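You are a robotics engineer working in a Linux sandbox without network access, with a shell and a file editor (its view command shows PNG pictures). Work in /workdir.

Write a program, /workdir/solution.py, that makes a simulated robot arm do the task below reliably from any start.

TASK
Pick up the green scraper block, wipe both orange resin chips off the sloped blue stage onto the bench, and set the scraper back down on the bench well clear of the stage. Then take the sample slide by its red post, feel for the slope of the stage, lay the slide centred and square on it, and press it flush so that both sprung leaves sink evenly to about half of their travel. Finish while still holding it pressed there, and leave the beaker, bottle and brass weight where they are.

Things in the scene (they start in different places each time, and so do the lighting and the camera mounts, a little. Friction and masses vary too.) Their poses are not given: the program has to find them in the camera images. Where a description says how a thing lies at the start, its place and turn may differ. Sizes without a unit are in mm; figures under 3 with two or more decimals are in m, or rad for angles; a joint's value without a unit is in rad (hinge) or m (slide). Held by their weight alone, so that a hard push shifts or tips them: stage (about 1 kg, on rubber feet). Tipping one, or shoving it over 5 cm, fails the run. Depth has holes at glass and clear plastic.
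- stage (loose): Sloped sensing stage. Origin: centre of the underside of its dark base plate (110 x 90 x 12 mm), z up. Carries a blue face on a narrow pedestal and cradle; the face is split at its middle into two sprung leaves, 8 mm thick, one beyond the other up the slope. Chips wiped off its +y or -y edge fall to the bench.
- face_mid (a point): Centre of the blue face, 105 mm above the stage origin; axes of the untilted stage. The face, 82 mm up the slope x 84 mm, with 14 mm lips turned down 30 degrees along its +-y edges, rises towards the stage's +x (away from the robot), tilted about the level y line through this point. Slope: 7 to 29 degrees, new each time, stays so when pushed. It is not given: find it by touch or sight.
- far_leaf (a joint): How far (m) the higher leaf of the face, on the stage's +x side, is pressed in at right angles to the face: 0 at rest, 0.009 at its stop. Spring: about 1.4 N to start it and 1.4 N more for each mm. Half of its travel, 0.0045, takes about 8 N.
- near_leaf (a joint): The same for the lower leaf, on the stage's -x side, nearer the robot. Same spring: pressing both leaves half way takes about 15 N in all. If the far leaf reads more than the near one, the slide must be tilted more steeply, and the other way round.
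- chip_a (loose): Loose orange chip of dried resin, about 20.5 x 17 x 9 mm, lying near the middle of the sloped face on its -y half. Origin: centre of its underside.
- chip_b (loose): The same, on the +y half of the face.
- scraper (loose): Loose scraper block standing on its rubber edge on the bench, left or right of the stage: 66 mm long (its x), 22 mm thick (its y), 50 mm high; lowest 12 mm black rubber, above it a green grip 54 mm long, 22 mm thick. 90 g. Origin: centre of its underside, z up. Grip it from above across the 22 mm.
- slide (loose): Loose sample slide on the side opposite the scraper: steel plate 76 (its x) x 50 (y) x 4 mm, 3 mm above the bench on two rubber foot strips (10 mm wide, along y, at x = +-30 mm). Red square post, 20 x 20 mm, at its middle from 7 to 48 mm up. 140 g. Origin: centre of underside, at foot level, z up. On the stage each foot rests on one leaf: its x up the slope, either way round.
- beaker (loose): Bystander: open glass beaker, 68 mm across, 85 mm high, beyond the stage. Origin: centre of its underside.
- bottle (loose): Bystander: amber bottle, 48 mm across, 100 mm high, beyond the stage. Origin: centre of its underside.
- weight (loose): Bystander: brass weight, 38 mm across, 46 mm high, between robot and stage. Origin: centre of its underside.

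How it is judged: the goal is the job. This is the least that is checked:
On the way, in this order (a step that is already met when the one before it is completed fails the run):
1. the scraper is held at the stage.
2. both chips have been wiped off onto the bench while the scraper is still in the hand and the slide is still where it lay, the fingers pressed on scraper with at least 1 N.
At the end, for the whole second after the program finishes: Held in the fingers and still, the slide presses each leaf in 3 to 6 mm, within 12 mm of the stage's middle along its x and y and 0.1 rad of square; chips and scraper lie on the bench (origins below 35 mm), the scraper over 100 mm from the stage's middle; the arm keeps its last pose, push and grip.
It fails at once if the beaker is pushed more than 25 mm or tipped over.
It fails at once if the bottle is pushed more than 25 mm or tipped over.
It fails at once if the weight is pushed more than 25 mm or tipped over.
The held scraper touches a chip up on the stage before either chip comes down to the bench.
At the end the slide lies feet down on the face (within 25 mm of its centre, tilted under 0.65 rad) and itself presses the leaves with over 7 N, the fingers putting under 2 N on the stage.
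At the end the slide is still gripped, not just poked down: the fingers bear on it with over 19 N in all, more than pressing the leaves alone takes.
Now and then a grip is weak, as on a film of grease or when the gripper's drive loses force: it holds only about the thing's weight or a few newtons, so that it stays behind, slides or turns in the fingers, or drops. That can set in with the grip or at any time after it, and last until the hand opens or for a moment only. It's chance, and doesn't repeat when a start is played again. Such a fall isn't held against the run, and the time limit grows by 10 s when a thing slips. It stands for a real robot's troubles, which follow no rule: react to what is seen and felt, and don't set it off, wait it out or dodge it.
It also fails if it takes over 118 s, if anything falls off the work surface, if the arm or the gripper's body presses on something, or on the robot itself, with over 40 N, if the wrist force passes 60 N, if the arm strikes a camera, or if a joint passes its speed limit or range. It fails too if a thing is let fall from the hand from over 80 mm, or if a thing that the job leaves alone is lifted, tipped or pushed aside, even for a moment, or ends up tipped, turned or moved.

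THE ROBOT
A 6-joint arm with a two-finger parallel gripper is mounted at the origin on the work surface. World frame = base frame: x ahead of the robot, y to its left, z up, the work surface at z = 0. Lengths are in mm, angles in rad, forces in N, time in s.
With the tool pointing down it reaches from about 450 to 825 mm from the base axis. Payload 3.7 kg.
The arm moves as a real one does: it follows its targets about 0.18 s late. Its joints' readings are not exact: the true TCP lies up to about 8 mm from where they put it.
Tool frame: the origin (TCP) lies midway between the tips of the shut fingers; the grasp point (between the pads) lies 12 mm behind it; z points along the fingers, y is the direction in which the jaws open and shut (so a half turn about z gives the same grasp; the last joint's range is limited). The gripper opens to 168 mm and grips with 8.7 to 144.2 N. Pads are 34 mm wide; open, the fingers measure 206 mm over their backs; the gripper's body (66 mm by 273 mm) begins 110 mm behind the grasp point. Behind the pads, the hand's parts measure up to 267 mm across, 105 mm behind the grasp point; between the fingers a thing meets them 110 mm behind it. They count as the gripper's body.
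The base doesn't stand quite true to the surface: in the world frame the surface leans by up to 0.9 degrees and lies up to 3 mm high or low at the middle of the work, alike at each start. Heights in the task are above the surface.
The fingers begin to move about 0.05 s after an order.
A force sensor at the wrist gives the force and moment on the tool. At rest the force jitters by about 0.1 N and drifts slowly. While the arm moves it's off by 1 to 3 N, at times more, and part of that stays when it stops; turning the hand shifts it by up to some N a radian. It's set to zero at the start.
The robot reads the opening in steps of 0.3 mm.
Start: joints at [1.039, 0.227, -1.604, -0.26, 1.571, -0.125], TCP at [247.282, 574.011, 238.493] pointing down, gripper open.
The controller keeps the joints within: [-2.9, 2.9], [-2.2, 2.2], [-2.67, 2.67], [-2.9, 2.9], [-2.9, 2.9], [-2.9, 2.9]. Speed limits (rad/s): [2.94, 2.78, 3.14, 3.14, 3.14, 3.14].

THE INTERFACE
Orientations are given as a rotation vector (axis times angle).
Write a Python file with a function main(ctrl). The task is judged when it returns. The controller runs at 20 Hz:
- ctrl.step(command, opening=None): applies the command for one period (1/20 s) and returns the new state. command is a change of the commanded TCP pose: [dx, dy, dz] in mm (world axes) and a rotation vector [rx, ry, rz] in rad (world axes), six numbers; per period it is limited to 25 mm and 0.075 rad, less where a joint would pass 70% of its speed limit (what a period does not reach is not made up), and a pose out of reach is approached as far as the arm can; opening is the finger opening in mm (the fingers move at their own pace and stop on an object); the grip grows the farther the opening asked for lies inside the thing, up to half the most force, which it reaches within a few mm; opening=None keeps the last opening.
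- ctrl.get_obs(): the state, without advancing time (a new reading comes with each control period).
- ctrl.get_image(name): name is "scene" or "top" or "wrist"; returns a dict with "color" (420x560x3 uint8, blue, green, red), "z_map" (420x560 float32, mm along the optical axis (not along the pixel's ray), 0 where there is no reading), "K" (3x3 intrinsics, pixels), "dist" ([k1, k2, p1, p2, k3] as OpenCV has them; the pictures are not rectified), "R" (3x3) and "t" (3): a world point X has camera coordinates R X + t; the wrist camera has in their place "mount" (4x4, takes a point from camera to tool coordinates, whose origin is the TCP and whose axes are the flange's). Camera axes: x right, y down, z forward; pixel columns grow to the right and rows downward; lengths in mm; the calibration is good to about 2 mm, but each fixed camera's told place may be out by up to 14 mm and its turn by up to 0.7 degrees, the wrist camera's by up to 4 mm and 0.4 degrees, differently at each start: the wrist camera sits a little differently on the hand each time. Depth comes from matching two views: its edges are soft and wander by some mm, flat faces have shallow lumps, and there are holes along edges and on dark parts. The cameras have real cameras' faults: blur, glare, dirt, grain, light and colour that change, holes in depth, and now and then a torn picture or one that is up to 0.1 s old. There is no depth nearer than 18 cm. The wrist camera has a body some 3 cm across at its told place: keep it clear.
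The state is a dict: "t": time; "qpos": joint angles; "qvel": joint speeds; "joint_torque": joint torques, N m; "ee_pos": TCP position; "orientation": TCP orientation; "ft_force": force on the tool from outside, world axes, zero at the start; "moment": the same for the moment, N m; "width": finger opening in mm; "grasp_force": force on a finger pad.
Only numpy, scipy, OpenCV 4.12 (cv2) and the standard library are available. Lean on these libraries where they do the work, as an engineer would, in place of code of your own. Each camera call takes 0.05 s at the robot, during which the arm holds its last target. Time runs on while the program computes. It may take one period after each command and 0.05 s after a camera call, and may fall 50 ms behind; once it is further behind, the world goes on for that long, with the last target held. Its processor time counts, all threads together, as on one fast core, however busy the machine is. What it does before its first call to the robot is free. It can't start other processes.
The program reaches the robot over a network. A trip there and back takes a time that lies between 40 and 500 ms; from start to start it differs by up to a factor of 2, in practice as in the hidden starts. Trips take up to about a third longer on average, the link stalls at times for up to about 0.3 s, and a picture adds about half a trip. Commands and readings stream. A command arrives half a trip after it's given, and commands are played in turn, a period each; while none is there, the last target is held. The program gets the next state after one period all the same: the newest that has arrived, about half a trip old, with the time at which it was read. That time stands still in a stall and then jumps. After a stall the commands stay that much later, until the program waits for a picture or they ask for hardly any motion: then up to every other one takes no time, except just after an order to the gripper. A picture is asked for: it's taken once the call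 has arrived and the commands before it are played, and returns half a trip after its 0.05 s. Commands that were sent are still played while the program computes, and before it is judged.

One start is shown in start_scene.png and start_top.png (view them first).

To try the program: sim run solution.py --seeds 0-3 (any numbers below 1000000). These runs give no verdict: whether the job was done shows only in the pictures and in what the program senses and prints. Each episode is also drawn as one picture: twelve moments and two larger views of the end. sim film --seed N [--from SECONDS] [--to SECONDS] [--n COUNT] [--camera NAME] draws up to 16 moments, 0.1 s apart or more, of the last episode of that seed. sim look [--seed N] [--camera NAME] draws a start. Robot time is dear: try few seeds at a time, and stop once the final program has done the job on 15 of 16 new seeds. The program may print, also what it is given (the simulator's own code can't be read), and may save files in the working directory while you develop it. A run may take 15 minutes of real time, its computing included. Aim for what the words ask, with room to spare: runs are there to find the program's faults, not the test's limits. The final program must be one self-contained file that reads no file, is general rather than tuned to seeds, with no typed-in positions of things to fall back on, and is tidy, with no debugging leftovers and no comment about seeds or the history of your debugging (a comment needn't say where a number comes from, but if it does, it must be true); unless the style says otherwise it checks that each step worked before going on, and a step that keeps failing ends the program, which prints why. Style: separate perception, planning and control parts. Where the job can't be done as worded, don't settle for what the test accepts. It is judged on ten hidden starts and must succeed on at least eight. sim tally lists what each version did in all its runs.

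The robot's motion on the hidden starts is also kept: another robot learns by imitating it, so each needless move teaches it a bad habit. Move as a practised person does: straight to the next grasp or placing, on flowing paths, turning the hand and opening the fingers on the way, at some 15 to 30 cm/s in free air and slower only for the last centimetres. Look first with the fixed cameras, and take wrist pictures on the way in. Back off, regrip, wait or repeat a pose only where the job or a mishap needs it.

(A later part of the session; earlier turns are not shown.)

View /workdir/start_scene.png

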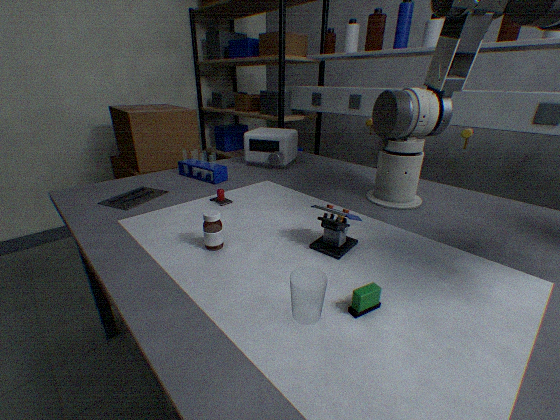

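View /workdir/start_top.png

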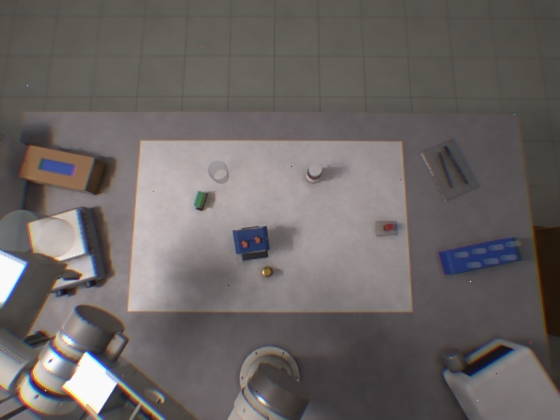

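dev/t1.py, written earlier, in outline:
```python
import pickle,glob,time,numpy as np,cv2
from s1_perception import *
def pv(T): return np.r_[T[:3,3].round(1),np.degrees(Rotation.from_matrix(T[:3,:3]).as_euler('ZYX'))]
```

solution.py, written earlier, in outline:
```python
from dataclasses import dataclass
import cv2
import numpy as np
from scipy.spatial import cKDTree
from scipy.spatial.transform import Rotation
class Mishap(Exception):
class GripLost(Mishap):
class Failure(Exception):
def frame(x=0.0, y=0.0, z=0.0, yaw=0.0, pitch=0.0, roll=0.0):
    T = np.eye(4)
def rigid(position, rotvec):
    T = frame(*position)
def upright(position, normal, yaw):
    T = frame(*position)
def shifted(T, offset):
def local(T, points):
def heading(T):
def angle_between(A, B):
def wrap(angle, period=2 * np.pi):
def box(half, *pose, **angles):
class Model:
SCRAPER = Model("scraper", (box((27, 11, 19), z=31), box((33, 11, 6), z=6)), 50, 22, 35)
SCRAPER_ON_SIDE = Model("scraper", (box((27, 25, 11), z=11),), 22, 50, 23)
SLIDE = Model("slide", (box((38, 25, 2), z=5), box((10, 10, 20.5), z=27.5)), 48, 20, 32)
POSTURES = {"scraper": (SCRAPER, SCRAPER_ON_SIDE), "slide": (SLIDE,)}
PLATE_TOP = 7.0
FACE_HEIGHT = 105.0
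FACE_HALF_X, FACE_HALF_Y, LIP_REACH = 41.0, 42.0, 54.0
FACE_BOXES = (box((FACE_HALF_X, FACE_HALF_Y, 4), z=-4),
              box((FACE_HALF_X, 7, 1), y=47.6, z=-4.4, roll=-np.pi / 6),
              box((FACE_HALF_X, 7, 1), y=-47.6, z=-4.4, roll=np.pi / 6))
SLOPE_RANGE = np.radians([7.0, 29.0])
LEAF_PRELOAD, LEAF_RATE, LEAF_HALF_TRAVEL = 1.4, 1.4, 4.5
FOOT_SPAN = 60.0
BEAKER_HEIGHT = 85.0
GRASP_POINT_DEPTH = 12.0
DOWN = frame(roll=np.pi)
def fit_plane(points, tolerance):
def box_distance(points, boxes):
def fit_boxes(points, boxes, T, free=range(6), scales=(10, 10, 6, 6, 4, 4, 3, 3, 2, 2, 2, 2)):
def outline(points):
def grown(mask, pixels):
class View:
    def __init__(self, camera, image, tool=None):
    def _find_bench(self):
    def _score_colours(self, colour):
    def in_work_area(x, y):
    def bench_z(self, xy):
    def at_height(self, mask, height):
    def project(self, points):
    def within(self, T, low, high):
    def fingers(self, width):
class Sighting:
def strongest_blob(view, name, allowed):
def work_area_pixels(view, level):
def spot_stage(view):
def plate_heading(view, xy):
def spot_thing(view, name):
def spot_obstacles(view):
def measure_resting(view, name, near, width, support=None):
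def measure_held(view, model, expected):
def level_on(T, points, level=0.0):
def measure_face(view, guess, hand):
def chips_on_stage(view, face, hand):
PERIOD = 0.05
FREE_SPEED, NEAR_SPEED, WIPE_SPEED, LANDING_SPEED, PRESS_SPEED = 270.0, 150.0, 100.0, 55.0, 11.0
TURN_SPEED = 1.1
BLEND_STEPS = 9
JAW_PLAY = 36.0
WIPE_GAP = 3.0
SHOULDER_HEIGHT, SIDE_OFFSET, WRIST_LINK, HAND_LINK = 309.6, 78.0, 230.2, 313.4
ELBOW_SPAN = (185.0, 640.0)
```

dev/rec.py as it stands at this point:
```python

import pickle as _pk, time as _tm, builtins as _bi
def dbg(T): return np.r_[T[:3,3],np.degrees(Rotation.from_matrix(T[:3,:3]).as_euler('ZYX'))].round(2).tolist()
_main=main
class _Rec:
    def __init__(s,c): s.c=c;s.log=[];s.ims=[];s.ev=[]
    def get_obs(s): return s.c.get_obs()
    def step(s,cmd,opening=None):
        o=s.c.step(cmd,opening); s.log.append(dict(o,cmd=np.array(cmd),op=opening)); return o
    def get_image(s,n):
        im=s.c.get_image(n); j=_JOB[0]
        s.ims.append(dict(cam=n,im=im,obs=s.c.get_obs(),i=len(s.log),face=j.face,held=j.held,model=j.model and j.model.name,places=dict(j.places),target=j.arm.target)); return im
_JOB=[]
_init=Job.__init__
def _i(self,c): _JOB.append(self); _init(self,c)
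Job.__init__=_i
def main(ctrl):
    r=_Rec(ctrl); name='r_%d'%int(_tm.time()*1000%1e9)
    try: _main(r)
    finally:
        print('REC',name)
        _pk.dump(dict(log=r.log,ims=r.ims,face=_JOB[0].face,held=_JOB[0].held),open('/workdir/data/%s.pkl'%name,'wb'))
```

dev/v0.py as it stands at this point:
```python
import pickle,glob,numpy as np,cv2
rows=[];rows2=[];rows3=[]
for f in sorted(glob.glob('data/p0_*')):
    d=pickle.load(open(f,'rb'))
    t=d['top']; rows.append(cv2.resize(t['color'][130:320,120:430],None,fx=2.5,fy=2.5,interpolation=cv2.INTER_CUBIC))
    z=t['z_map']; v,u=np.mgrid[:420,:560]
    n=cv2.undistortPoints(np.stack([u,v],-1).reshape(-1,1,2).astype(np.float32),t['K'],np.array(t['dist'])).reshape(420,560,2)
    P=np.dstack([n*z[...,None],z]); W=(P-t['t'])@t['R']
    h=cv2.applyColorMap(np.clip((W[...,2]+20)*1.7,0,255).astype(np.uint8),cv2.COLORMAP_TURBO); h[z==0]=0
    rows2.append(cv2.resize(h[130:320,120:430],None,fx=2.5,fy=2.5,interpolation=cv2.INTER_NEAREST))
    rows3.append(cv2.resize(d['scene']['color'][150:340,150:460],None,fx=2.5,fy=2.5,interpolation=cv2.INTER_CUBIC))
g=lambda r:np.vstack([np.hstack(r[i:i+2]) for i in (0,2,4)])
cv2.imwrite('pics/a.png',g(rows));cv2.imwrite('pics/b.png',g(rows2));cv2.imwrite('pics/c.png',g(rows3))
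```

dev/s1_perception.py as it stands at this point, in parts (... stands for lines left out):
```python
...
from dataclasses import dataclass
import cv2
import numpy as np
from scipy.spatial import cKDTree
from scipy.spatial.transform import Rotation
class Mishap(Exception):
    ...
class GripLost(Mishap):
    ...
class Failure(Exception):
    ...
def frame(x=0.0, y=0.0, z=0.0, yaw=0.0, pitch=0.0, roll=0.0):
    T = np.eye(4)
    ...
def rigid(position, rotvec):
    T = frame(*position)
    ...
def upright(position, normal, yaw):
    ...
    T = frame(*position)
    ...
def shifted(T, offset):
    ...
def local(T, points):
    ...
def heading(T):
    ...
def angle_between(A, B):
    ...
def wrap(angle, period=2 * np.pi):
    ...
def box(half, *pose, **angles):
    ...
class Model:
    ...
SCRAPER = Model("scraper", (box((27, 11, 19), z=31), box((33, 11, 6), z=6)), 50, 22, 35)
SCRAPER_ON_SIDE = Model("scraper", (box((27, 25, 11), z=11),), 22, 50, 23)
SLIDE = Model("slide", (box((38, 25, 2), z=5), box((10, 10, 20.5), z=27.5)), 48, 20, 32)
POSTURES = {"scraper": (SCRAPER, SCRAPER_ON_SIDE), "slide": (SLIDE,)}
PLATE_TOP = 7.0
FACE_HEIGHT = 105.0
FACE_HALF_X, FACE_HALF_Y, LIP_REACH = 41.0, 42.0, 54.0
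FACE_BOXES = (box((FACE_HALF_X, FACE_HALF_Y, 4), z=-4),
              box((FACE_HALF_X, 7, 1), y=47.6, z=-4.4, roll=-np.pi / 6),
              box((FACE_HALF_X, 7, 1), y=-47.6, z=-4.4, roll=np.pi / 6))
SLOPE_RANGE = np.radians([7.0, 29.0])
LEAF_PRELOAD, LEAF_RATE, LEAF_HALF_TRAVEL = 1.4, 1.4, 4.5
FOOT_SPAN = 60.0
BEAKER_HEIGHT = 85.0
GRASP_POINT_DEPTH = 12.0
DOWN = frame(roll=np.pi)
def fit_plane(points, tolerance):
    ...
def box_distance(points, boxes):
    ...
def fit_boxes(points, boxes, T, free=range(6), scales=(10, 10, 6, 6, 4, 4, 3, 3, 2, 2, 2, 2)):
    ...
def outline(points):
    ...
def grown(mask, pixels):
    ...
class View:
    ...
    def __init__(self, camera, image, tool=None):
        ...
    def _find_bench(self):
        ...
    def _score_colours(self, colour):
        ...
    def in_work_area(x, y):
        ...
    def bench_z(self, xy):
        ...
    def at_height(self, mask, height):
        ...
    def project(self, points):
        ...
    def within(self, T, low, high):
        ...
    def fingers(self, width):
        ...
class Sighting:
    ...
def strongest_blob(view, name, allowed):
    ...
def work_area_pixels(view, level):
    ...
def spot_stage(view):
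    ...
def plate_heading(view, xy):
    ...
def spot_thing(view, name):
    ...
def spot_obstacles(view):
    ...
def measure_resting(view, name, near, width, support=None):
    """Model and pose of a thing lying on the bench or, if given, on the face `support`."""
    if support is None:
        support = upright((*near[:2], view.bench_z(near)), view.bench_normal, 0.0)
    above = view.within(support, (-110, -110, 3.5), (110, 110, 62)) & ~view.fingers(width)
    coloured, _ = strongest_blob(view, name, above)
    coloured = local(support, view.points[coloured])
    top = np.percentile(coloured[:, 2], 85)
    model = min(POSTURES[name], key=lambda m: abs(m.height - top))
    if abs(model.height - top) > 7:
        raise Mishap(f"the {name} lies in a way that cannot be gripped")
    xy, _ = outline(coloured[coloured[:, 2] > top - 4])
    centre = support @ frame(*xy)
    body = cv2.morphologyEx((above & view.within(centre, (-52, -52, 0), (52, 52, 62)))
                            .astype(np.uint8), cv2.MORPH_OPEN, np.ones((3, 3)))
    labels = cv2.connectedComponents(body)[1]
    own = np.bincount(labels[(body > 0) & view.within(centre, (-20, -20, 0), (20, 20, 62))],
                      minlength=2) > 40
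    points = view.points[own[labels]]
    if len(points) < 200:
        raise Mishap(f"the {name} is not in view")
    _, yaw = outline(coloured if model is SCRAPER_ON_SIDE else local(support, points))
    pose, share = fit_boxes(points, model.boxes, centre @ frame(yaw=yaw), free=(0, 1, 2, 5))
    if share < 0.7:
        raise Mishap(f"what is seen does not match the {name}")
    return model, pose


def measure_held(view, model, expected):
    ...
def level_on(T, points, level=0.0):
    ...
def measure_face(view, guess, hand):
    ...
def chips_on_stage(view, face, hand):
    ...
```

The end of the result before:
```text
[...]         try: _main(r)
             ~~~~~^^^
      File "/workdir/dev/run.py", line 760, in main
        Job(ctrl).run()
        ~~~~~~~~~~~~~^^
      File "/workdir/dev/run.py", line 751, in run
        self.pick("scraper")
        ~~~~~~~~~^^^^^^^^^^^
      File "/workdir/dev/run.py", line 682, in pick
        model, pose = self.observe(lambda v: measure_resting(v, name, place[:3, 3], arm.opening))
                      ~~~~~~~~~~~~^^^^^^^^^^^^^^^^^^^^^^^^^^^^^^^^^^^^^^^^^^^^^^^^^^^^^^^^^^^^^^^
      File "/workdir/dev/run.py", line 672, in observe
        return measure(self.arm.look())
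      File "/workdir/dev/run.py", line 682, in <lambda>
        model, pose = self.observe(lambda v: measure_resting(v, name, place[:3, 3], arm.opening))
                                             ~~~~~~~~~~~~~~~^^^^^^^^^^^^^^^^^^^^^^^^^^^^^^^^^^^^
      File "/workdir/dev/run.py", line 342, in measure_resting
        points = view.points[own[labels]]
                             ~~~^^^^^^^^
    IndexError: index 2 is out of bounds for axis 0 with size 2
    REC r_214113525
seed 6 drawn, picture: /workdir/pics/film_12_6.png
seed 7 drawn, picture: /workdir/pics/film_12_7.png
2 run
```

View /workdir/pics/film_12_6.png

```bash
cd /workdir; sed -i 's/    labels = cv2.connectedComponents(body)\[1\]/    count, labels = cv2.connectedComponents(body)/; s/minlength=2) > 40/minlength=count) > 40/' dev/s1_perception.py; cat > dev/an.py <<'E'
import sys,pickle;sys.path.insert(0,'/workdir')
from solution import *
from t1 import draw,pv
np.set_printoptions(precision=2,suppress=True,linewidth=200)
def load(n): return pickle.load(open('/workdir/data/%s.pkl'%n,'rb'))
def view(e): return View(e['cam'],e['im'],rigid(e['obs']['ee_pos'],e['obs']['orientation']) if e['cam']=='wrist' else None)
def sheet(d,out='pics/a.png'):
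    a=[]
    for e in d['ims']:
        img=e['im']['color'].copy();cv2.putText(img,'%.1f'%e['obs']['t'],(70,50),0,.8,(0,255,255),2);a.append(img[20:360,60:500])
    while len(a)%4:a.append(a[0]*0)
    cv2.imwrite(out,np.vstack([np.hstack(a[i:i+4]) for i in range(0,len(a),4)]))
def trace(d,t0,t1,face=None,held=None,k=1):
    for o in d['log'][::k]:
        if t0<o['t']<t1:
            T=rigid(o['ee_pos'],o['orientation'])
            if face is None: print('%.2f'%o['t'],o['ee_pos'],o['ft_force'],o['moment'],'%.1f %.1f'%(o['width'],o['grasp_force']),o['op'],o['cmd'][:3])
            else: print('%.2f'%o['t'],pv(np.linalg.inv(face)@T@held),o['ft_force']@face[:3,:3],(1000*o['moment']@face[:3,:3]).round(),'%.1f %.1f'%(o['width'],o['grasp_force']),o['cmd'][:3]@face[:3,:3])
E
cd dev; python3 -c "
from an import *
d=load('r_214113527');sheet(d,'../pics/a.png')
print([(e['cam'],e['obs']['t']) for e in d['ims']])
trace(d,4.8,7,k=2);print();e=d['ims'][3];trace(d,8.5,12,e['face'],e['held'],2);print();trace(d,13.2,15,k=2);print();trace(d,21.5,35,d['face'],d['held'],2)"
```

View /workdir/pics/a.png

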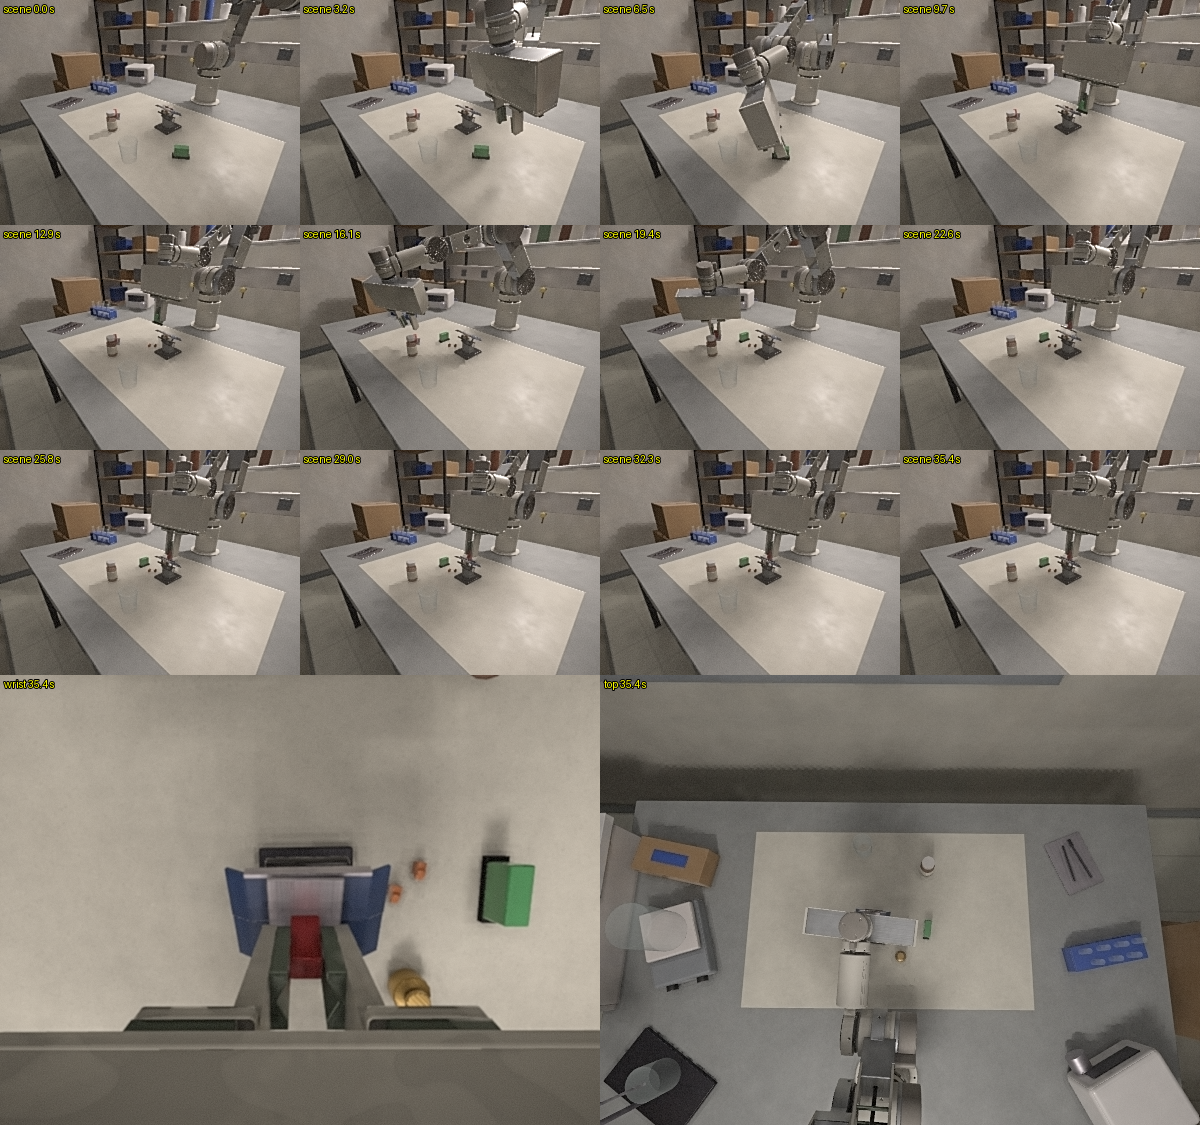

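```text
[('top', 0.4167), ('wrist', 3.975), ('wrist', 8.5583), ('wrist', 11.975), ('wrist', 16.075), ('wrist', 21.025), ('wrist', 25.6583), ('wrist', 28.3833), ('wrist', 31.2), ('wrist', 33.8833)]
4.83 [626.88 197.2   97.31] [ 0.24 -0.34  0.94] [-0.74 -0.74  0.01] 58.0 0.0 58.0 [-1.17  1.6  -4.44]
4.88 [626.59 197.97  95.11] [0.45 0.01 0.56] [-0.73 -0.76 -0.  ] 58.0 0.0 58.0 [-0.72  0.96 -2.68]
4.98 [625.14 199.56  89.24] [-0.28 -1.14  0.21] [-0.79 -0.69  0.05] 58.0 0.0 58.0 [-0.36  0.48 -1.33]
5.09 [623.96 203.12  79.45] [ 0.33 -1.17  0.63] [-0.81 -0.72  0.02] 58.0 0.0 58.0 [-0.11  0.15 -0.42]
5.19 [621.46 207.57  66.88] [-0.34 -0.88 -0.12] [-0.86 -0.69  0.02] 58.0 0.0 58.0 [-0.01  0.01 -0.03]
5.30 [618.   212.59  52.44] [-0.3  -0.34 -1.09] [-0.89 -0.67  0.02] 58.0 0.0 58.0 [0. 0. 0.]
5.41 [614.58 217.07  39.85] [ 0.21 -0.26 -1.01] [-0.88 -0.68  0.01] 58.0 0.0 13 [0. 0. 0.]
5.51 [612.2  220.24  31.45] [-0.23 -0.44 -0.03] [-0.9  -0.66  0.02] 58.0 0.0 13 [0. 0. 0.]
5.62 [610.95 222.69  26.21] [-0.1  -0.46 -0.34] [-0.88 -0.68  0.02] 58.0 0.0 13 [0. 0. 0.]
5.70 [610.74 223.55  24.76] [-0.27 -0.12 -0.3 ] [-0.87 -0.68  0.02] 58.0 0.0 13 [0. 0. 0.]
5.80 [610.75 224.03  24.08] [-0.44 -0.51 -0.23] [-0.88 -0.67  0.02] 58.0 0.0 13 [0. 0. 0.]
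5.92 [610.8  224.17  23.89] [-0.13 -0.59  0.04] [-0.88 -0.68  0.02] 52.8 0.0 13 [0. 0. 0.]
6.02 [610.69 224.22  23.68] [-0.24 -0.6  -0.15] [-0.88 -0.68  0.01] 38.7 0.0 13 [0. 0. 0.]
6.12 [610.51 224.25  23.43] [-0.58 -0.41  0.14] [-0.98 -0.52  0.08] 23.3 8.2 13 [0. 0. 0.]
6.18 [610.45 224.31  23.32] [-0.22 -1.08  1.44] [-0.98 -0.54  0.08] 21.8 72.1 13 [0.   0.   0.14]
6.28 [610.46 224.31  23.32] [-0.58 -1.43  2.39] [-0.97 -0.32  0.13] 21.8 72.1 13 [0.   0.   1.64]
6.43 [610.46 224.31  23.32] [-0.66 -1.42  2.27] [-0.97 -0.32  0.14] 21.8 72.1 13 [-0.59 -0.25  4.35]
6.49 [610.46 224.31  23.31] [-0.62 -1.41  2.74] [-0.96 -0.28  0.14] 21.8 72.1 13 [-3.07 -1.32  6.08]
6.58 [610.46 224.32  23.3 ] [-0.41 -2.31  4.01] [-1.08 -0.25  0.17] 21.8 72.1 13 [-6.52 -2.8   5.89]
6.72 [610.46 224.32  23.3 ] [-0.36 -2.43  3.85] [-1.08 -0.26  0.18] 21.8 72.1 13 [-8.67 -3.72  5.35]
6.82 [610.36 224.33  23.33] [ 2.07 -0.69  1.43] [-0.84 -1.01 -0.11] 21.8 72.1 13 [-9.05 -3.89  5.26]
6.92 [608.34 224.41  24.57] [-0.51 -0.65 -2.73] [-1.02 -0.79  0.02] 21.8 72.1 13 [-9.05 -3.89  5.26]

8.70 [ -9.7  104.1   27.2    0.06  -1.4    0.66] [-0.21 -0.07 -0.6 ] [ 14. 320.  -5.] 21.8 72.1 [ 0.03 -0.12 -0.08]
8.80 [ -9.4  104.1   27.5    0.06  -1.45   0.67] [-0.44 -0.   -0.78] [ 11. 320.  -8.] 21.8 72.1 [ 0.34 -1.33 -0.9 ]
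8.90 [ -9.2  104.1   27.7    0.05  -1.48   0.67] [-0.4  -0.39 -0.56] [  4. 328.  -0.] 21.8 72.1 [ 0.93 -3.66 -2.45]
9.03 [ -9.2  104.1   27.8    0.05  -1.49   0.68] [-0.5  -0.19 -0.63] [  7. 323.  -2.] 21.8 72.1 [ 1.39 -5.53 -3.65]
9.11 [ -9.1  104.1   27.8    0.05  -1.49   0.68] [-0.46 -0.04 -0.76] [  7. 315.  -3.] 21.8 72.1 [ 1.22 -5.86 -3.2 ]
9.21 [ -9.1  104.1   27.8    0.06  -1.5    0.68] [-0.53 -0.23 -0.75] [ 31. 329. -10.] 21.8 72.1 [ 0.63 -5.44 -1.65]
9.28 [ -8.9  103.9   27.8    0.06  -1.51   0.68] [-0.37 -0.19 -0.78] [ 45. 349.  -0.] 21.8 72.1 [ 0.14 -5.1  -0.37]
9.38 [ -8.2  102.1   26.9    0.11  -1.51   0.67] [ 0.34  0.03 -0.4 ] [104. 356. -16.] 21.8 72.1 [ 0. -5. -0.]
9.52 [-6.7  93.1  20.8   0.15 -1.11  0.47] [-0.95  0.16 -0.27] [108. 363. -31.] 21.8 72.1 [-0. -5. -0.]
9.62 [-4.5  81.7  13.4   0.07 -0.62  0.23] [-0.41 -0.44 -0.91] [ 54. 242.  -9.] 21.8 72.1 [-0. -5. -0.]
9.72 [-3.2  70.2   7.1  -0.03 -0.17  0.02] [-1.5  -0.58 -2.32] [ -2. 237.  -1.] 21.8 72.1 [ 0. -5. -0.]
9.80 [-1.6  62.5   4.6  -0.06 -0.05 -0.04] [ 0.56 -0.42 -1.18] [ 32. 159. -19.] 21.8 72.1 [-0. -5. -0.]
9.91 [-0.5  51.9   3.2  -0.04 -0.02 -0.03] [-0.57  0.2  -0.81] [ 43. 212. -31.] 21.8 72.1 [-0. -5.  0.]
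10.01 [-0.3  42.2   3.1  -0.01 -0.03 -0.02] [-0.63 -0.15 -0.96] [ 48. 244. -23.] 21.8 72.1 [ 0. -5. -0.]
10.13 [ 0.2  30.1   3.5  -0.01 -0.11 -0.01] [ 0.23 -0.77 -0.3 ] [-12. 251.  15.] 21.8 72.1 [ 0. -5.  0.]
10.22 [ 0.2  22.2   3.5  -0.01 -0.1  -0.  ] [-0.31 -0.8  -0.19] [ 51. 245. -17.] 21.8 72.1 [-0. -5.  0.]
10.28 [ 0.   17.4   3.4  -0.01 -0.08 -0.  ] [-0.4  -0.29 -0.69] [ 79. 262. -35.] 21.8 72.1 [-0.04 -5.02  0.07]
10.38 [-0.3   8.8   3.2   0.03 -0.04  0.02] [-1.32 -0.39 -1.13] [108. 259. -41.] 21.8 72.1 [-0.5  -5.26  0.76]
10.48 [-0.4  -0.9   3.1   0.03 -0.03  0.01] [-0.38  0.85 -0.88] [ 89. 250. -29.] 21.8 72.1 [-1.37 -5.73  2.09]
10.63 [ -0.2  -16.     3.1    0.    -0.05  -0.01] [-0.58 -0.95 -0.59] [ 57. 262. -31.] 21.8 72.1 [-2.06 -6.02  3.14]
10.71 [ -0.1  -23.6    3.1   -0.    -0.06  -0.01] [ 0.22 -1.45 -1.32] [ 52. 253. -14.] 21.8 72.1 [-1.88 -5.09  2.87]
10.79 [ -0.1  -31.9    3.1   -0.    -0.06  -0.01] [-0.48 -0.82 -1.36] [ 45. 225. -21.] 21.8 71.4 [-1.05 -2.85  1.61]
10.92 [ -0.1  -43.8    3.2   -0.03  -0.07  -0.04] [-0.43 -0.62 -0.87] [ 22. 213.  -7.] 21.8 71.4 [-0.29 -0.78  0.44]
11.02 [ -0.8  -52.5    3.6    0.02  -0.02   0.01] [-0.49  0.22 -0.63] [ 92. 186. -50.] 21.8 72.1 [-0.01 -0.03  0.02]
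11.11 [ -3.   -61.8    5.3    0.04   0.08   0.04] [ 0.04 -0.01 -0.74] [ 92. 165. -34.] 21.8 72.1 [0. 0. 0.]
11.22 [ -6.4  -75.2   10.6    0.02   0.08   0.02] [-0.18 -0.41 -1.29] [ 55. 206. -13.] 21.8 72.1 [0. 0. 0.]

13.28 [ 456.6  -107.24   84.42] [ 1.6  -2.77 -1.33] [-0.18 -0.96  0.05] 21.8 72.1 13 [-0.    0.   -0.25]
13.31 [ 458.23 -110.79   79.51] [ 2.01 -3.24 -2.  ] [-0.21 -1.08  0.06] 21.8 72.1 13 [-0.  0. -0.]
13.41 [ 462.76 -121.68   60.41] [ 1.03 -2.28 -2.44] [-0.28 -1.33  0.06] 21.8 72.1 13 [0. 0. 0.]
13.57 [ 463.85 -127.92   36.58] [-0.04 -1.01 -2.91] [-0.18 -1.29  0.03] 21.8 72.1 13 [0. 0. 0.]
13.68 [ 464.47 -128.76   29.37] [-0.16 -0.65 -2.22] [-0.12 -1.25  0.01] 21.8 72.1 58.0 [0. 0. 0.]
13.78 [ 466.5  -129.85   26.61] [ 0.   -0.5  -0.55] [-0.13 -1.27  0.01] 21.8 72.1 58.0 [0. 0. 0.]
13.79 [ 466.68 -129.95   26.28] [ 0.23 -0.9  -0.81] [-0.13 -1.26  0.01] 21.8 72.1 56.0 [0.   0.   0.66]
13.86 [ 466.96 -130.13   25.1 ] [ 0.09 -0.75 -0.9 ] [-0.12 -1.23  0.02] 21.8 72.1 56.0 [0. 0. 3.]
13.96 [ 466.8  -130.13   23.8 ] [-0.1  -0.52 -1.74] [-0.11 -1.23  0.01] 21.8 72.1 56.0 [0.   0.   5.86]
14.11 [ 466.64 -130.15   22.91] [-0.28 -0.39  0.02] [-0.09 -1.11  0.01] 27.9 0.0 56.0 [ 0.97 -0.6   6.98]
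14.22 [ 466.53 -130.02   22.54] [-0.1  -0.4  -0.16] [-0.1 -1.1 -0. ] 45.1 0.0 56.0 [ 4.48 -2.76  5.57]
14.34 [ 466.41 -129.87   22.32] [ 0.01 -0.2   0.04] [-0.08 -1.1   0.  ] 55.0 0.0 56.0 [ 8.81 -5.43  3.43]
14.44 [ 465.57 -129.5    22.42] [-0.18  0.22 -0.94] [-0.1  -1.16 -0.  ] 55.9 0.0 56.0 [11.14 -6.86  2.1 ]
14.47 [ 464.84 -129.22   22.9 ] [-0.29 -0.31 -1.37] [-0.09 -1.14  0.  ] 55.9 0.0 56.0 [11.38 -7.01  1.87]
14.57 [ 464.15 -128.94   28.5 ] [-0.57 -0.43 -1.59] [-0.09 -1.16 -0.01] 55.9 0.0 56.0 [11.38 -7.01  1.87]
14.59 [ 464.27 -128.99   30.08] [-0.23  0.05 -1.25] [-0.09 -1.15 -0.01] 55.9 0.0 56.0 [11.37 -7.    1.87]
14.87 [ 475.61 -135.3    63.05] [-2.17  0.21  0.01] [ 0.01 -0.91 -0.05] 55.9 0.0 56.0 [10.27 -6.32  1.69]
14.97 [ 487.67 -142.8    71.49] [-0.4  -0.69  1.94] [-0.06 -1.06  0.03] 55.9 0.0 56.0 [ 6.66 -4.1   1.1 ]

21.51 [ -16.   -104.3    28.5     0.16    1.08    0.32] [-0.39 -0.43 -1.18] [-41. 257.  30.] 19.6 72.1 [ 1.09  7.25 -0.59]
21.59 [ -16.   -104.3    28.5     0.17    1.07    0.32] [-0.57 -0.44 -1.04] [-41. 260.  30.] 19.6 72.1 [ 1.11  7.39 -0.6 ]
21.69 [ -16.   -104.3    28.5     0.17    1.07    0.32] [-0.55 -0.52 -1.03] [-39. 255.  29.] 19.6 72.1 [ 1.11  7.39 -0.6 ]
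21.79 [ -16.   -104.2    28.5     0.15    1.06    0.31] [-0.29 -0.85 -1.21] [-76. 260.  44.] 19.6 72.1 [ 1.11  7.39 -0.6 ]
21.89 [ -15.5  -102.6    28.6     0.1     1.      0.29] [-0.44 -1.37 -0.74] [-154.  276.   62.] 19.6 72.1 [ 1.03  6.82 -0.77]
22.00 [-15.   -96.7   28.1    0.01   0.94   0.27] [-1.14 -0.72 -1.3 ] [-176.  298.   76.] 19.6 72.1 [ 0.7   4.63 -1.4 ]
22.10 [-13.5  -86.4   27.1    0.03   0.86   0.24] [-1.12 -1.11 -0.95] [-146.  303.   47.] 19.6 72.1 [ 0.27  1.82 -2.2 ]
22.20 [-11.4  -72.7   25.9    0.09   0.74   0.26] [-0.39 -0.49 -0.42] [-73. 283.  36.] 19.6 72.1 [ 0.03  0.22 -2.38]
22.30 [ -9.4  -58.    24.7    0.13   0.62   0.26] [-1.35 -0.08 -0.81] [-39. 287.   1.] 19.6 72.1 [ 0.  -0.  -1.7]
22.40 [ -7.2  -43.3   23.5    0.14   0.48   0.23] [-1.21 -0.27 -1.87] [-38. 302.  13.] 19.6 72.1 [-0.   -0.   -0.92]
22.44 [ -6.3  -37.1   23.     0.13   0.41   0.22] [-1.12 -0.38 -0.89] [-29. 297.  14.] 19.6 72.1 [ 0.    0.   -0.58]
22.54 [ -4.1  -22.8   21.7    0.14   0.26   0.2 ] [-0.78  0.69 -0.48] [  9. 321. -18.] 19.6 72.1 [-0.    0.   -0.55]
22.70 [-1.3  -5.7  18.1   0.19  0.04  0.18] [-1.04  1.7  -0.65] [124. 319. -51.] 19.6 72.1 [-0.   -0.   -0.55]
22.81 [-0.6  -1.2  13.7   0.14  0.01  0.11] [-0.24  0.92 -0.88] [ 64. 325. -24.] 19.6 72.1 [ 0.    0.   -0.55]
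22.88 [-0.7  -0.6  10.2   0.05  0.06  0.03] [-0.49  0.57 -1.07] [ -3. 309.   5.] 19.6 72.1 [ 0.    0.   -0.55]
22.98 [-0.9  -0.7   6.3  -0.04  0.11 -0.03] [-0.65  0.06 -1.09] [-49. 316.  20.] 19.6 72.1 [-0.   -0.   -0.53]
23.11 [-0.4  -0.7   3.7  -0.07  0.05 -0.05] [-0.64 -0.56 -1.18] [-42. 318.  25.] 19.6 72.1 [-0.   -0.   -0.42]
23.21 [ 0.1  -0.5   2.7  -0.05 -0.03 -0.04] [-1.79 -1.19  2.43] [-185. 1136.   96.] 19.6 72.1 [-0.   -0.   -0.21]
23.29 [ 0.3  -0.4   1.9  -0.02 -0.06 -0.05] [-3.02 -1.84  4.29] [-381. 1641.  151.] 19.6 72.1 [ 0.    0.   -0.04]
23.38 [ 0.4  -0.3   1.   -0.   -0.07 -0.06] [-3.53 -2.4   7.14] [-537. 2035.  186.] 19.6 72.1 [0. 0. 0.]
23.47 [ 0.4  -0.3  -0.    0.   -0.07 -0.07] [-3.73 -2.29  9.68] [-563. 2453.  184.] 19.6 72.1 [0. 0. 0.]
23.57 [ 0.7  -0.3  -1.1   0.   -0.1  -0.07] [-3.85 -2.37 12.72] [-622. 2754.  182.] 19.6 72.1 [0. 0. 0.]
23.68 [ 0.9  -0.3  -2.1   0.   -0.13 -0.07] [-3.84 -2.89 15.49] [-660. 3012.  195.] 19.6 72.1 [0. 0. 0.]
23.81 [ 1.1  -0.3  -3.2   0.01 -0.15 -0.07] [-4.06 -2.39 17.99] [-684. 3285.  189.] 19.6 72.1 [0. 0. 0.]
23.90 [ 1.2  -0.3  -3.6   0.01 -0.16 -0.07] [-3.88 -2.69 18.62] [-692. 3372.  191.] 19.6 72.1 [0. 0. 0.]
24.00 [ 1.4  -0.3  -3.7   0.01 -0.18 -0.07] [-3.92 -2.45 18.9 ] [-704. 3426.  201.] 19.6 72.1 [0. 0. 0.]
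24.10 [ 1.4  -0.3  -3.7   0.01 -0.19 -0.07] [-3.8  -2.71 19.08] [-706. 3431.  204.] 19.6 72.1 [0. 0. 0.]
24.21 [ 1.5  -0.3  -3.7   0.01 -0.2  -0.07] [-3.89 -2.82 18.97] [-710. 3440.  202.] 19.6 72.1 [0. 0. 0.]
24.31 [ 1.5  -0.3  -3.7   0.01 -0.2  -0.07] [-3.9  -2.66 18.82] [-713. 3439.  205.] 19.6 72.1 [0. 0. 0.]
24.35 [ 1.5  -0.3  -3.7   0.01 -0.2  -0.07] [-3.81 -2.66 18.9 ] [-707. 3442.  205.] 19.6 72.1 [0. 0. 0.]
24.38 [ 1.5  -0.3  -3.7   0.01 -0.2  -0.07] [-3.83 -2.84 19.02] [-711. 3432.  203.] 19.6 72.1 [0. 0. 0.]
24.48 [ 1.5  -0.3  -3.7   0.01 -0.2  -0.07] [-3.67 -2.82 18.86] [-710. 3436.  206.] 19.6 72.1 [0. 0. 0.]
24.71 [ 1.5  -0.3  -3.7   0.01 -0.2  -0.07] [-3.77 -2.74 19.12] [-712. 3438.  206.] 19.6 72.1 [0. 0. 0.]
24.81 [ 1.5  -0.3  -3.7   0.01 -0.2  -0.07] [-3.85 -2.67 19.09] [-715. 3432.  203.] 19.6 72.1 [0. 0. 0.]
24.90 [ 1.5  -0.3  -3.7   0.01 -0.2  -0.07] [-3.88 -2.79 18.97] [-718. 3436.  203.] 19.6 72.1 [0. 0. 0.]
25.76 [ 1.5  -0.3  -3.7   0.01 -0.2  -0.07] [-3.79 -2.72 19.02] [-705. 3435.  204.] 19.6 72.1 [0.04 0.   0.01]
25.85 [ 1.5  -0.3  -3.7   0.01 -0.2  -0.07] [-4.06 -2.68 19.03] [-714. 3438.  204.] 19.6 72.1 [ 0.11 -0.    0.02]
25.95 [ 1.5  -0.3  -3.7   0.01 -0.2  -0.07] [-3.95 -2.75 18.98] [-715. 3440.  196.] 19.6 72.1 [ 0.11 -0.    0.02]
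26.01 [ 1.5  -0.3  -3.7   0.01 -0.2  -0.07] [-3.89 -2.54 18.98] [-705. 3440.  209.] 19.6 72.1 [0.05 0.   0.01]
26.16 [ 1.5  -0.3  -3.7   0.01 -0.2  -0.07] [-3.86 -2.77 18.93] [-711. 3437.  199.] 19.6 72.1 [0. 0. 0.]
26.26 [ 1.8  -0.3  -3.6   0.01 -0.22 -0.07] [-3.44 -2.94 18.92] [-743. 3410.  223.] 19.6 72.1 [0. 0. 0.]
26.35 [ 2.   -0.3  -3.6   0.01 -0.09 -0.08] [-3.96 -2.99 18.47] [-751. 3434.  226.] 19.6 72.1 [0. 0. 0.]
26.45 [ 1.9  -0.3  -3.6   0.01  0.15 -0.09] [-4.11 -2.99 18.58] [-743. 3403.  223.] 19.6 72.1 [0. 0. 0.]
26.54 [ 1.8  -0.3  -3.6   0.01  0.57 -0.11] [-3.71 -2.84 19.02] [-732. 3335.  224.] 19.6 72.1 [0. 0. 0.]
26.63 [ 2.2  -0.3  -3.5   0.01  0.96 -0.13] [-3.11 -2.56 18.66] [-742. 3213.  230.] 19.6 72.1 [0. 0. 0.]
26.73 [ 2.4  -0.3  -3.5   0.01  1.22 -0.15] [-2.82 -2.9  18.25] [-750. 3157.  243.] 19.6 72.1 [0. 0. 0.]
26.83 [ 2.3  -0.3  -3.5   0.02  1.34 -0.15] [-3.1  -2.91 18.52] [-760. 3133.  238.] 19.6 72.1 [0. 0. 0.]
26.93 [ 2.3  -0.3  -3.5   0.02  1.39 -0.15] [-2.92 -2.82 18.62] [-753. 3104.  231.] 19.6 72.1 [0. 0. 0.]
27.06 [ 2.2  -0.3  -3.5   0.02  1.4  -0.15] [-2.98 -2.91 18.54] [-755. 3097.  236.] 19.6 72.1 [0. 0. 0.]
27.11 [ 2.2  -0.3  -3.5   0.02  1.4  -0.15] [-2.83 -2.96 18.53] [-752. 3093.  232.] 19.6 72.1 [0. 0. 0.]
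27.19 [ 2.2  -0.3  -3.5   0.02  1.41 -0.15] [-2.94 -2.69 18.59] [-750. 3088.  236.] 19.6 72.1 [0. 0. 0.]
27.37 [ 2.2  -0.3  -3.5   0.02  1.41 -0.15] [-2.84 -2.82 18.63] [-756. 3095.  235.] 19.6 72.1 [0. 0. 0.]
27.45 [ 2.2  -0.3  -3.5   0.02  1.41 -0.15] [-2.9  -2.97 18.58] [-752. 3097.  233.] 19.6 72.1 [0. 0. 0.]
27.55 [ 2.2  -0.3  -3.5   0.02  1.41 -0.15] [-2.9  -2.86 18.55] [-752. 3092.  238.] 19.6 72.1 [0. 0. 0.]
27.63 [ 2.2  -0.3  -3.5   0.02  1.41 -0.15] [-2.81 -2.91 18.64] [-755. 3092.  234.] 19.6 72.1 [0. 0. 0.]
28.55 [ 2.2  -0.3  -3.5   0.02  1.41 -0.15] [-2.92 -2.8  18.55] [-752. 3096.  236.] 19.6 72.1 [-0.01  0.   -0.  ]
28.61 [ 2.2  -0.3  -3.5   0.02  1.41 -0.15] [-3.07 -2.89 18.43] [-751. 3090.  237.] 19.6 72.1 [-0.11 -0.   -0.02]
28.71 [ 2.2  -0.3  -3.5   0.02  1.41 -0.15] [-3.05 -2.78 18.55] [-749. 3094.  238.] 19.6 72.1 [-0.23 -0.   -0.04]
28.84 [ 2.2  -0.3  -3.5   0.02  1.41 -0.15] [-2.87 -2.87 18.64] [-758. 3095.  234.] 19.6 72.1 [-0.2   0.   -0.03]
28.92 [ 2.2  -0.3  -3.5   0.02  1.41 -0.15] [-2.9  -3.03 18.32] [-757. 3090.  234.] 19.6 72.1 [-0.07  0.   -0.01]
29.02 [ 2.2  -0.3  -3.5   0.02  1.41 -0.15] [-2.9  -2.8  18.69] [-753. 3095.  228.] 19.6 72.1 [-0.  0. -0.]
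29.09 [ 2.3  -0.3  -3.5   0.02  1.39 -0.15] [-3.77 -2.83 17.89] [-763. 3204.  236.] 19.6 72.1 [0. 0. 0.]
29.19 [ 3.3  -0.2  -3.4   0.02  1.01 -0.13] [-2.87 -3.2  17.96] [-804. 3193.  249.] 19.6 72.1 [0. 0. 0.]
29.25 [ 3.1  -0.2  -3.6   0.02  0.64 -0.11] [-3.57 -3.49 18.78] [-817. 3333.  251.] 19.6 72.1 [0. 0. 0.]
29.35 [ 2.6  -0.3  -3.9   0.02 -0.19 -0.08] [-4.28 -2.18 19.3 ] [-740. 3553.  191.] 19.6 72.1 [0. 0. 0.]
29.43 [ 2.3  -0.3  -4.    0.01 -0.87 -0.07] [-4.36 -2.38 20.23] [-739. 3682.  195.] 19.6 72.1 [0. 0. 0.]
29.52 [ 1.8  -0.3  -4.    0.01 -1.47 -0.08] [-4.9  -2.6  20.15] [-763. 3781.  211.] 19.6 72.1 [0. 0. 0.]
29.75 [ 2.2  -0.3  -3.8   0.01 -1.9  -0.07] [-4.32 -2.64 19.1 ] [-748. 3766.  216.] 19.6 72.1 [0. 0. 0.]
29.85 [ 2.3  -0.3  -3.7   0.01 -1.94 -0.07] [-4.5  -2.81 19.16] [-758. 3772.  207.] 19.6 72.1 [0. 0. 0.]
29.92 [ 2.3  -0.3  -3.7   0.01 -1.94 -0.07] [-4.62 -2.54 19.33] [-756. 3777.  206.] 19.6 72.1 [0. 0. 0.]
30.02 [ 2.3  -0.3  -3.7   0.01 -1.95 -0.07] [-4.68 -2.66 19.2 ] [-753. 3786.  206.] 19.6 72.1 [0. 0. 0.]
30.14 [ 2.3  -0.3  -3.7   0.01 -1.95 -0.07] [-4.55 -2.55 19.28] [-755. 3775.  208.] 19.6 72.1 [0. 0. 0.]
30.23 [ 2.3  -0.3  -3.7   0.01 -1.95 -0.07] [-4.7  -2.46 19.24] [-748. 3787.  204.] 19.6 72.1 [0. 0. 0.]
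30.33 [ 2.3  -0.3  -3.7   0.01 -1.95 -0.07] [-4.57 -2.57 19.26] [-749. 3783.  211.] 19.6 72.1 [0. 0. 0.]
30.43 [ 2.3  -0.3  -3.7   0.01 -1.95 -0.07] [-4.71 -2.46 19.19] [-758. 3783.  208.] 19.6 72.1 [0. 0. 0.]
30.52 [ 2.3  -0.3  -3.7   0.01 -1.95 -0.07] [-4.79 -2.66 19.51] [-756. 3784.  211.] 19.6 72.1 [0. 0. 0.]
31.30 [ 2.3  -0.3  -3.7   0.01 -1.95 -0.07] [-4.66 -2.61 19.16] [-753. 3780.  207.] 19.6 72.1 [0.04 0.   0.01]
31.42 [ 2.3  -0.3  -3.7   0.01 -1.95 -0.07] [-4.7  -2.47 19.22] [-753. 3782.  204.] 19.6 72.1 [0.11 0.   0.02]
31.49 [ 2.3  -0.3  -3.7   0.01 -1.95 -0.07] [-4.73 -2.47 19.12] [-757. 3782.  207.] 19.6 72.1 [0.11 0.   0.02]
31.56 [ 2.3  -0.3  -3.7   0.01 -1.95 -0.07] [-4.74 -2.52 19.36] [-750. 3784.  207.] 19.6 72.1 [ 0.05 -0.    0.01]
31.71 [ 2.3  -0.3  -3.7   0.01 -1.95 -0.07] [-4.6  -2.75 19.3 ] [-745. 3783.  202.] 19.6 72.1 [0. 0. 0.]
31.81 [ 2.3  -0.3  -3.7   0.01 -1.95 -0.07] [-4.57 -2.61 19.5 ] [-747. 3728.  202.] 19.6 72.1 [0. 0. 0.]
31.88 [ 1.5  -0.3  -3.9   0.01 -1.82 -0.08] [-4.91 -2.14 20.33] [-690. 3798.  170.] 19.6 72.1 [0. 0. 0.]
32.02 [ 1.   -0.4  -4.2   0.01 -1.24 -0.11] [-4.52 -2.17 20.63] [-626. 3702.  159.] 19.6 72.1 [0. 0. 0.]
32.12 [ 1.5  -0.3  -4.1   0.01 -0.77 -0.14] [-4.1  -2.21 20.54] [-672. 3603.  177.] 19.6 72.1 [0. 0. 0.]
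32.23 [ 1.8  -0.3  -4.    0.02 -0.46 -0.15] [-3.76 -2.68 20.16] [-692. 3537.  194.] 19.6 72.1 [0. 0. 0.]
32.30 [ 1.8  -0.3  -4.    0.03 -0.34 -0.16] [-4.05 -2.65 20.21] [-704. 3530.  187.] 19.6 72.1 [0. 0. 0.]
32.32 [ 1.7  -0.3  -4.    0.03 -0.32 -0.16] [-3.84 -2.85 20.17] [-707. 3531.  190.] 19.6 72.1 [0. 0. 0.]
32.42 [ 1.6  -0.3  -4.    0.03 -0.25 -0.16] [-3.95 -2.55 20.24] [-688. 3529.  180.] 19.6 72.1 [0. 0. 0.]
32.64 [ 1.5  -0.3  -4.    0.03 -0.22 -0.16] [-3.83 -2.53 20.22] [-677. 3513.  178.] 19.6 72.1 [0. 0. 0.]
32.74 [ 1.5  -0.3  -4.    0.03 -0.22 -0.16] [-3.91 -2.55 20.28] [-683. 3520.  172.] 19.6 72.1 [0. 0. 0.]
32.82 [ 1.5  -0.3  -4.    0.03 -0.22 -0.16] [-3.9  -2.5  20.25] [-683. 3520.  179.] 19.6 72.1 [0. 0. 0.]
32.92 [ 1.5  -0.3  -4.    0.03 -0.22 -0.16] [-3.89 -2.39 20.2 ] [-683. 3515.  179.] 19.6 72.1 [0. 0. 0.]
33.00 [ 1.5  -0.3  -4.    0.03 -0.22 -0.16] [-3.97 -2.24 20.46] [-682. 3522.  175.] 19.6 72.1 [0. 0. 0.]
33.10 [ 1.5  -0.3  -4.    0.03 -0.22 -0.16] [-3.97 -2.4  20.26] [-681. 3519.  180.] 19.6 72.1 [0. 0. 0.]
```

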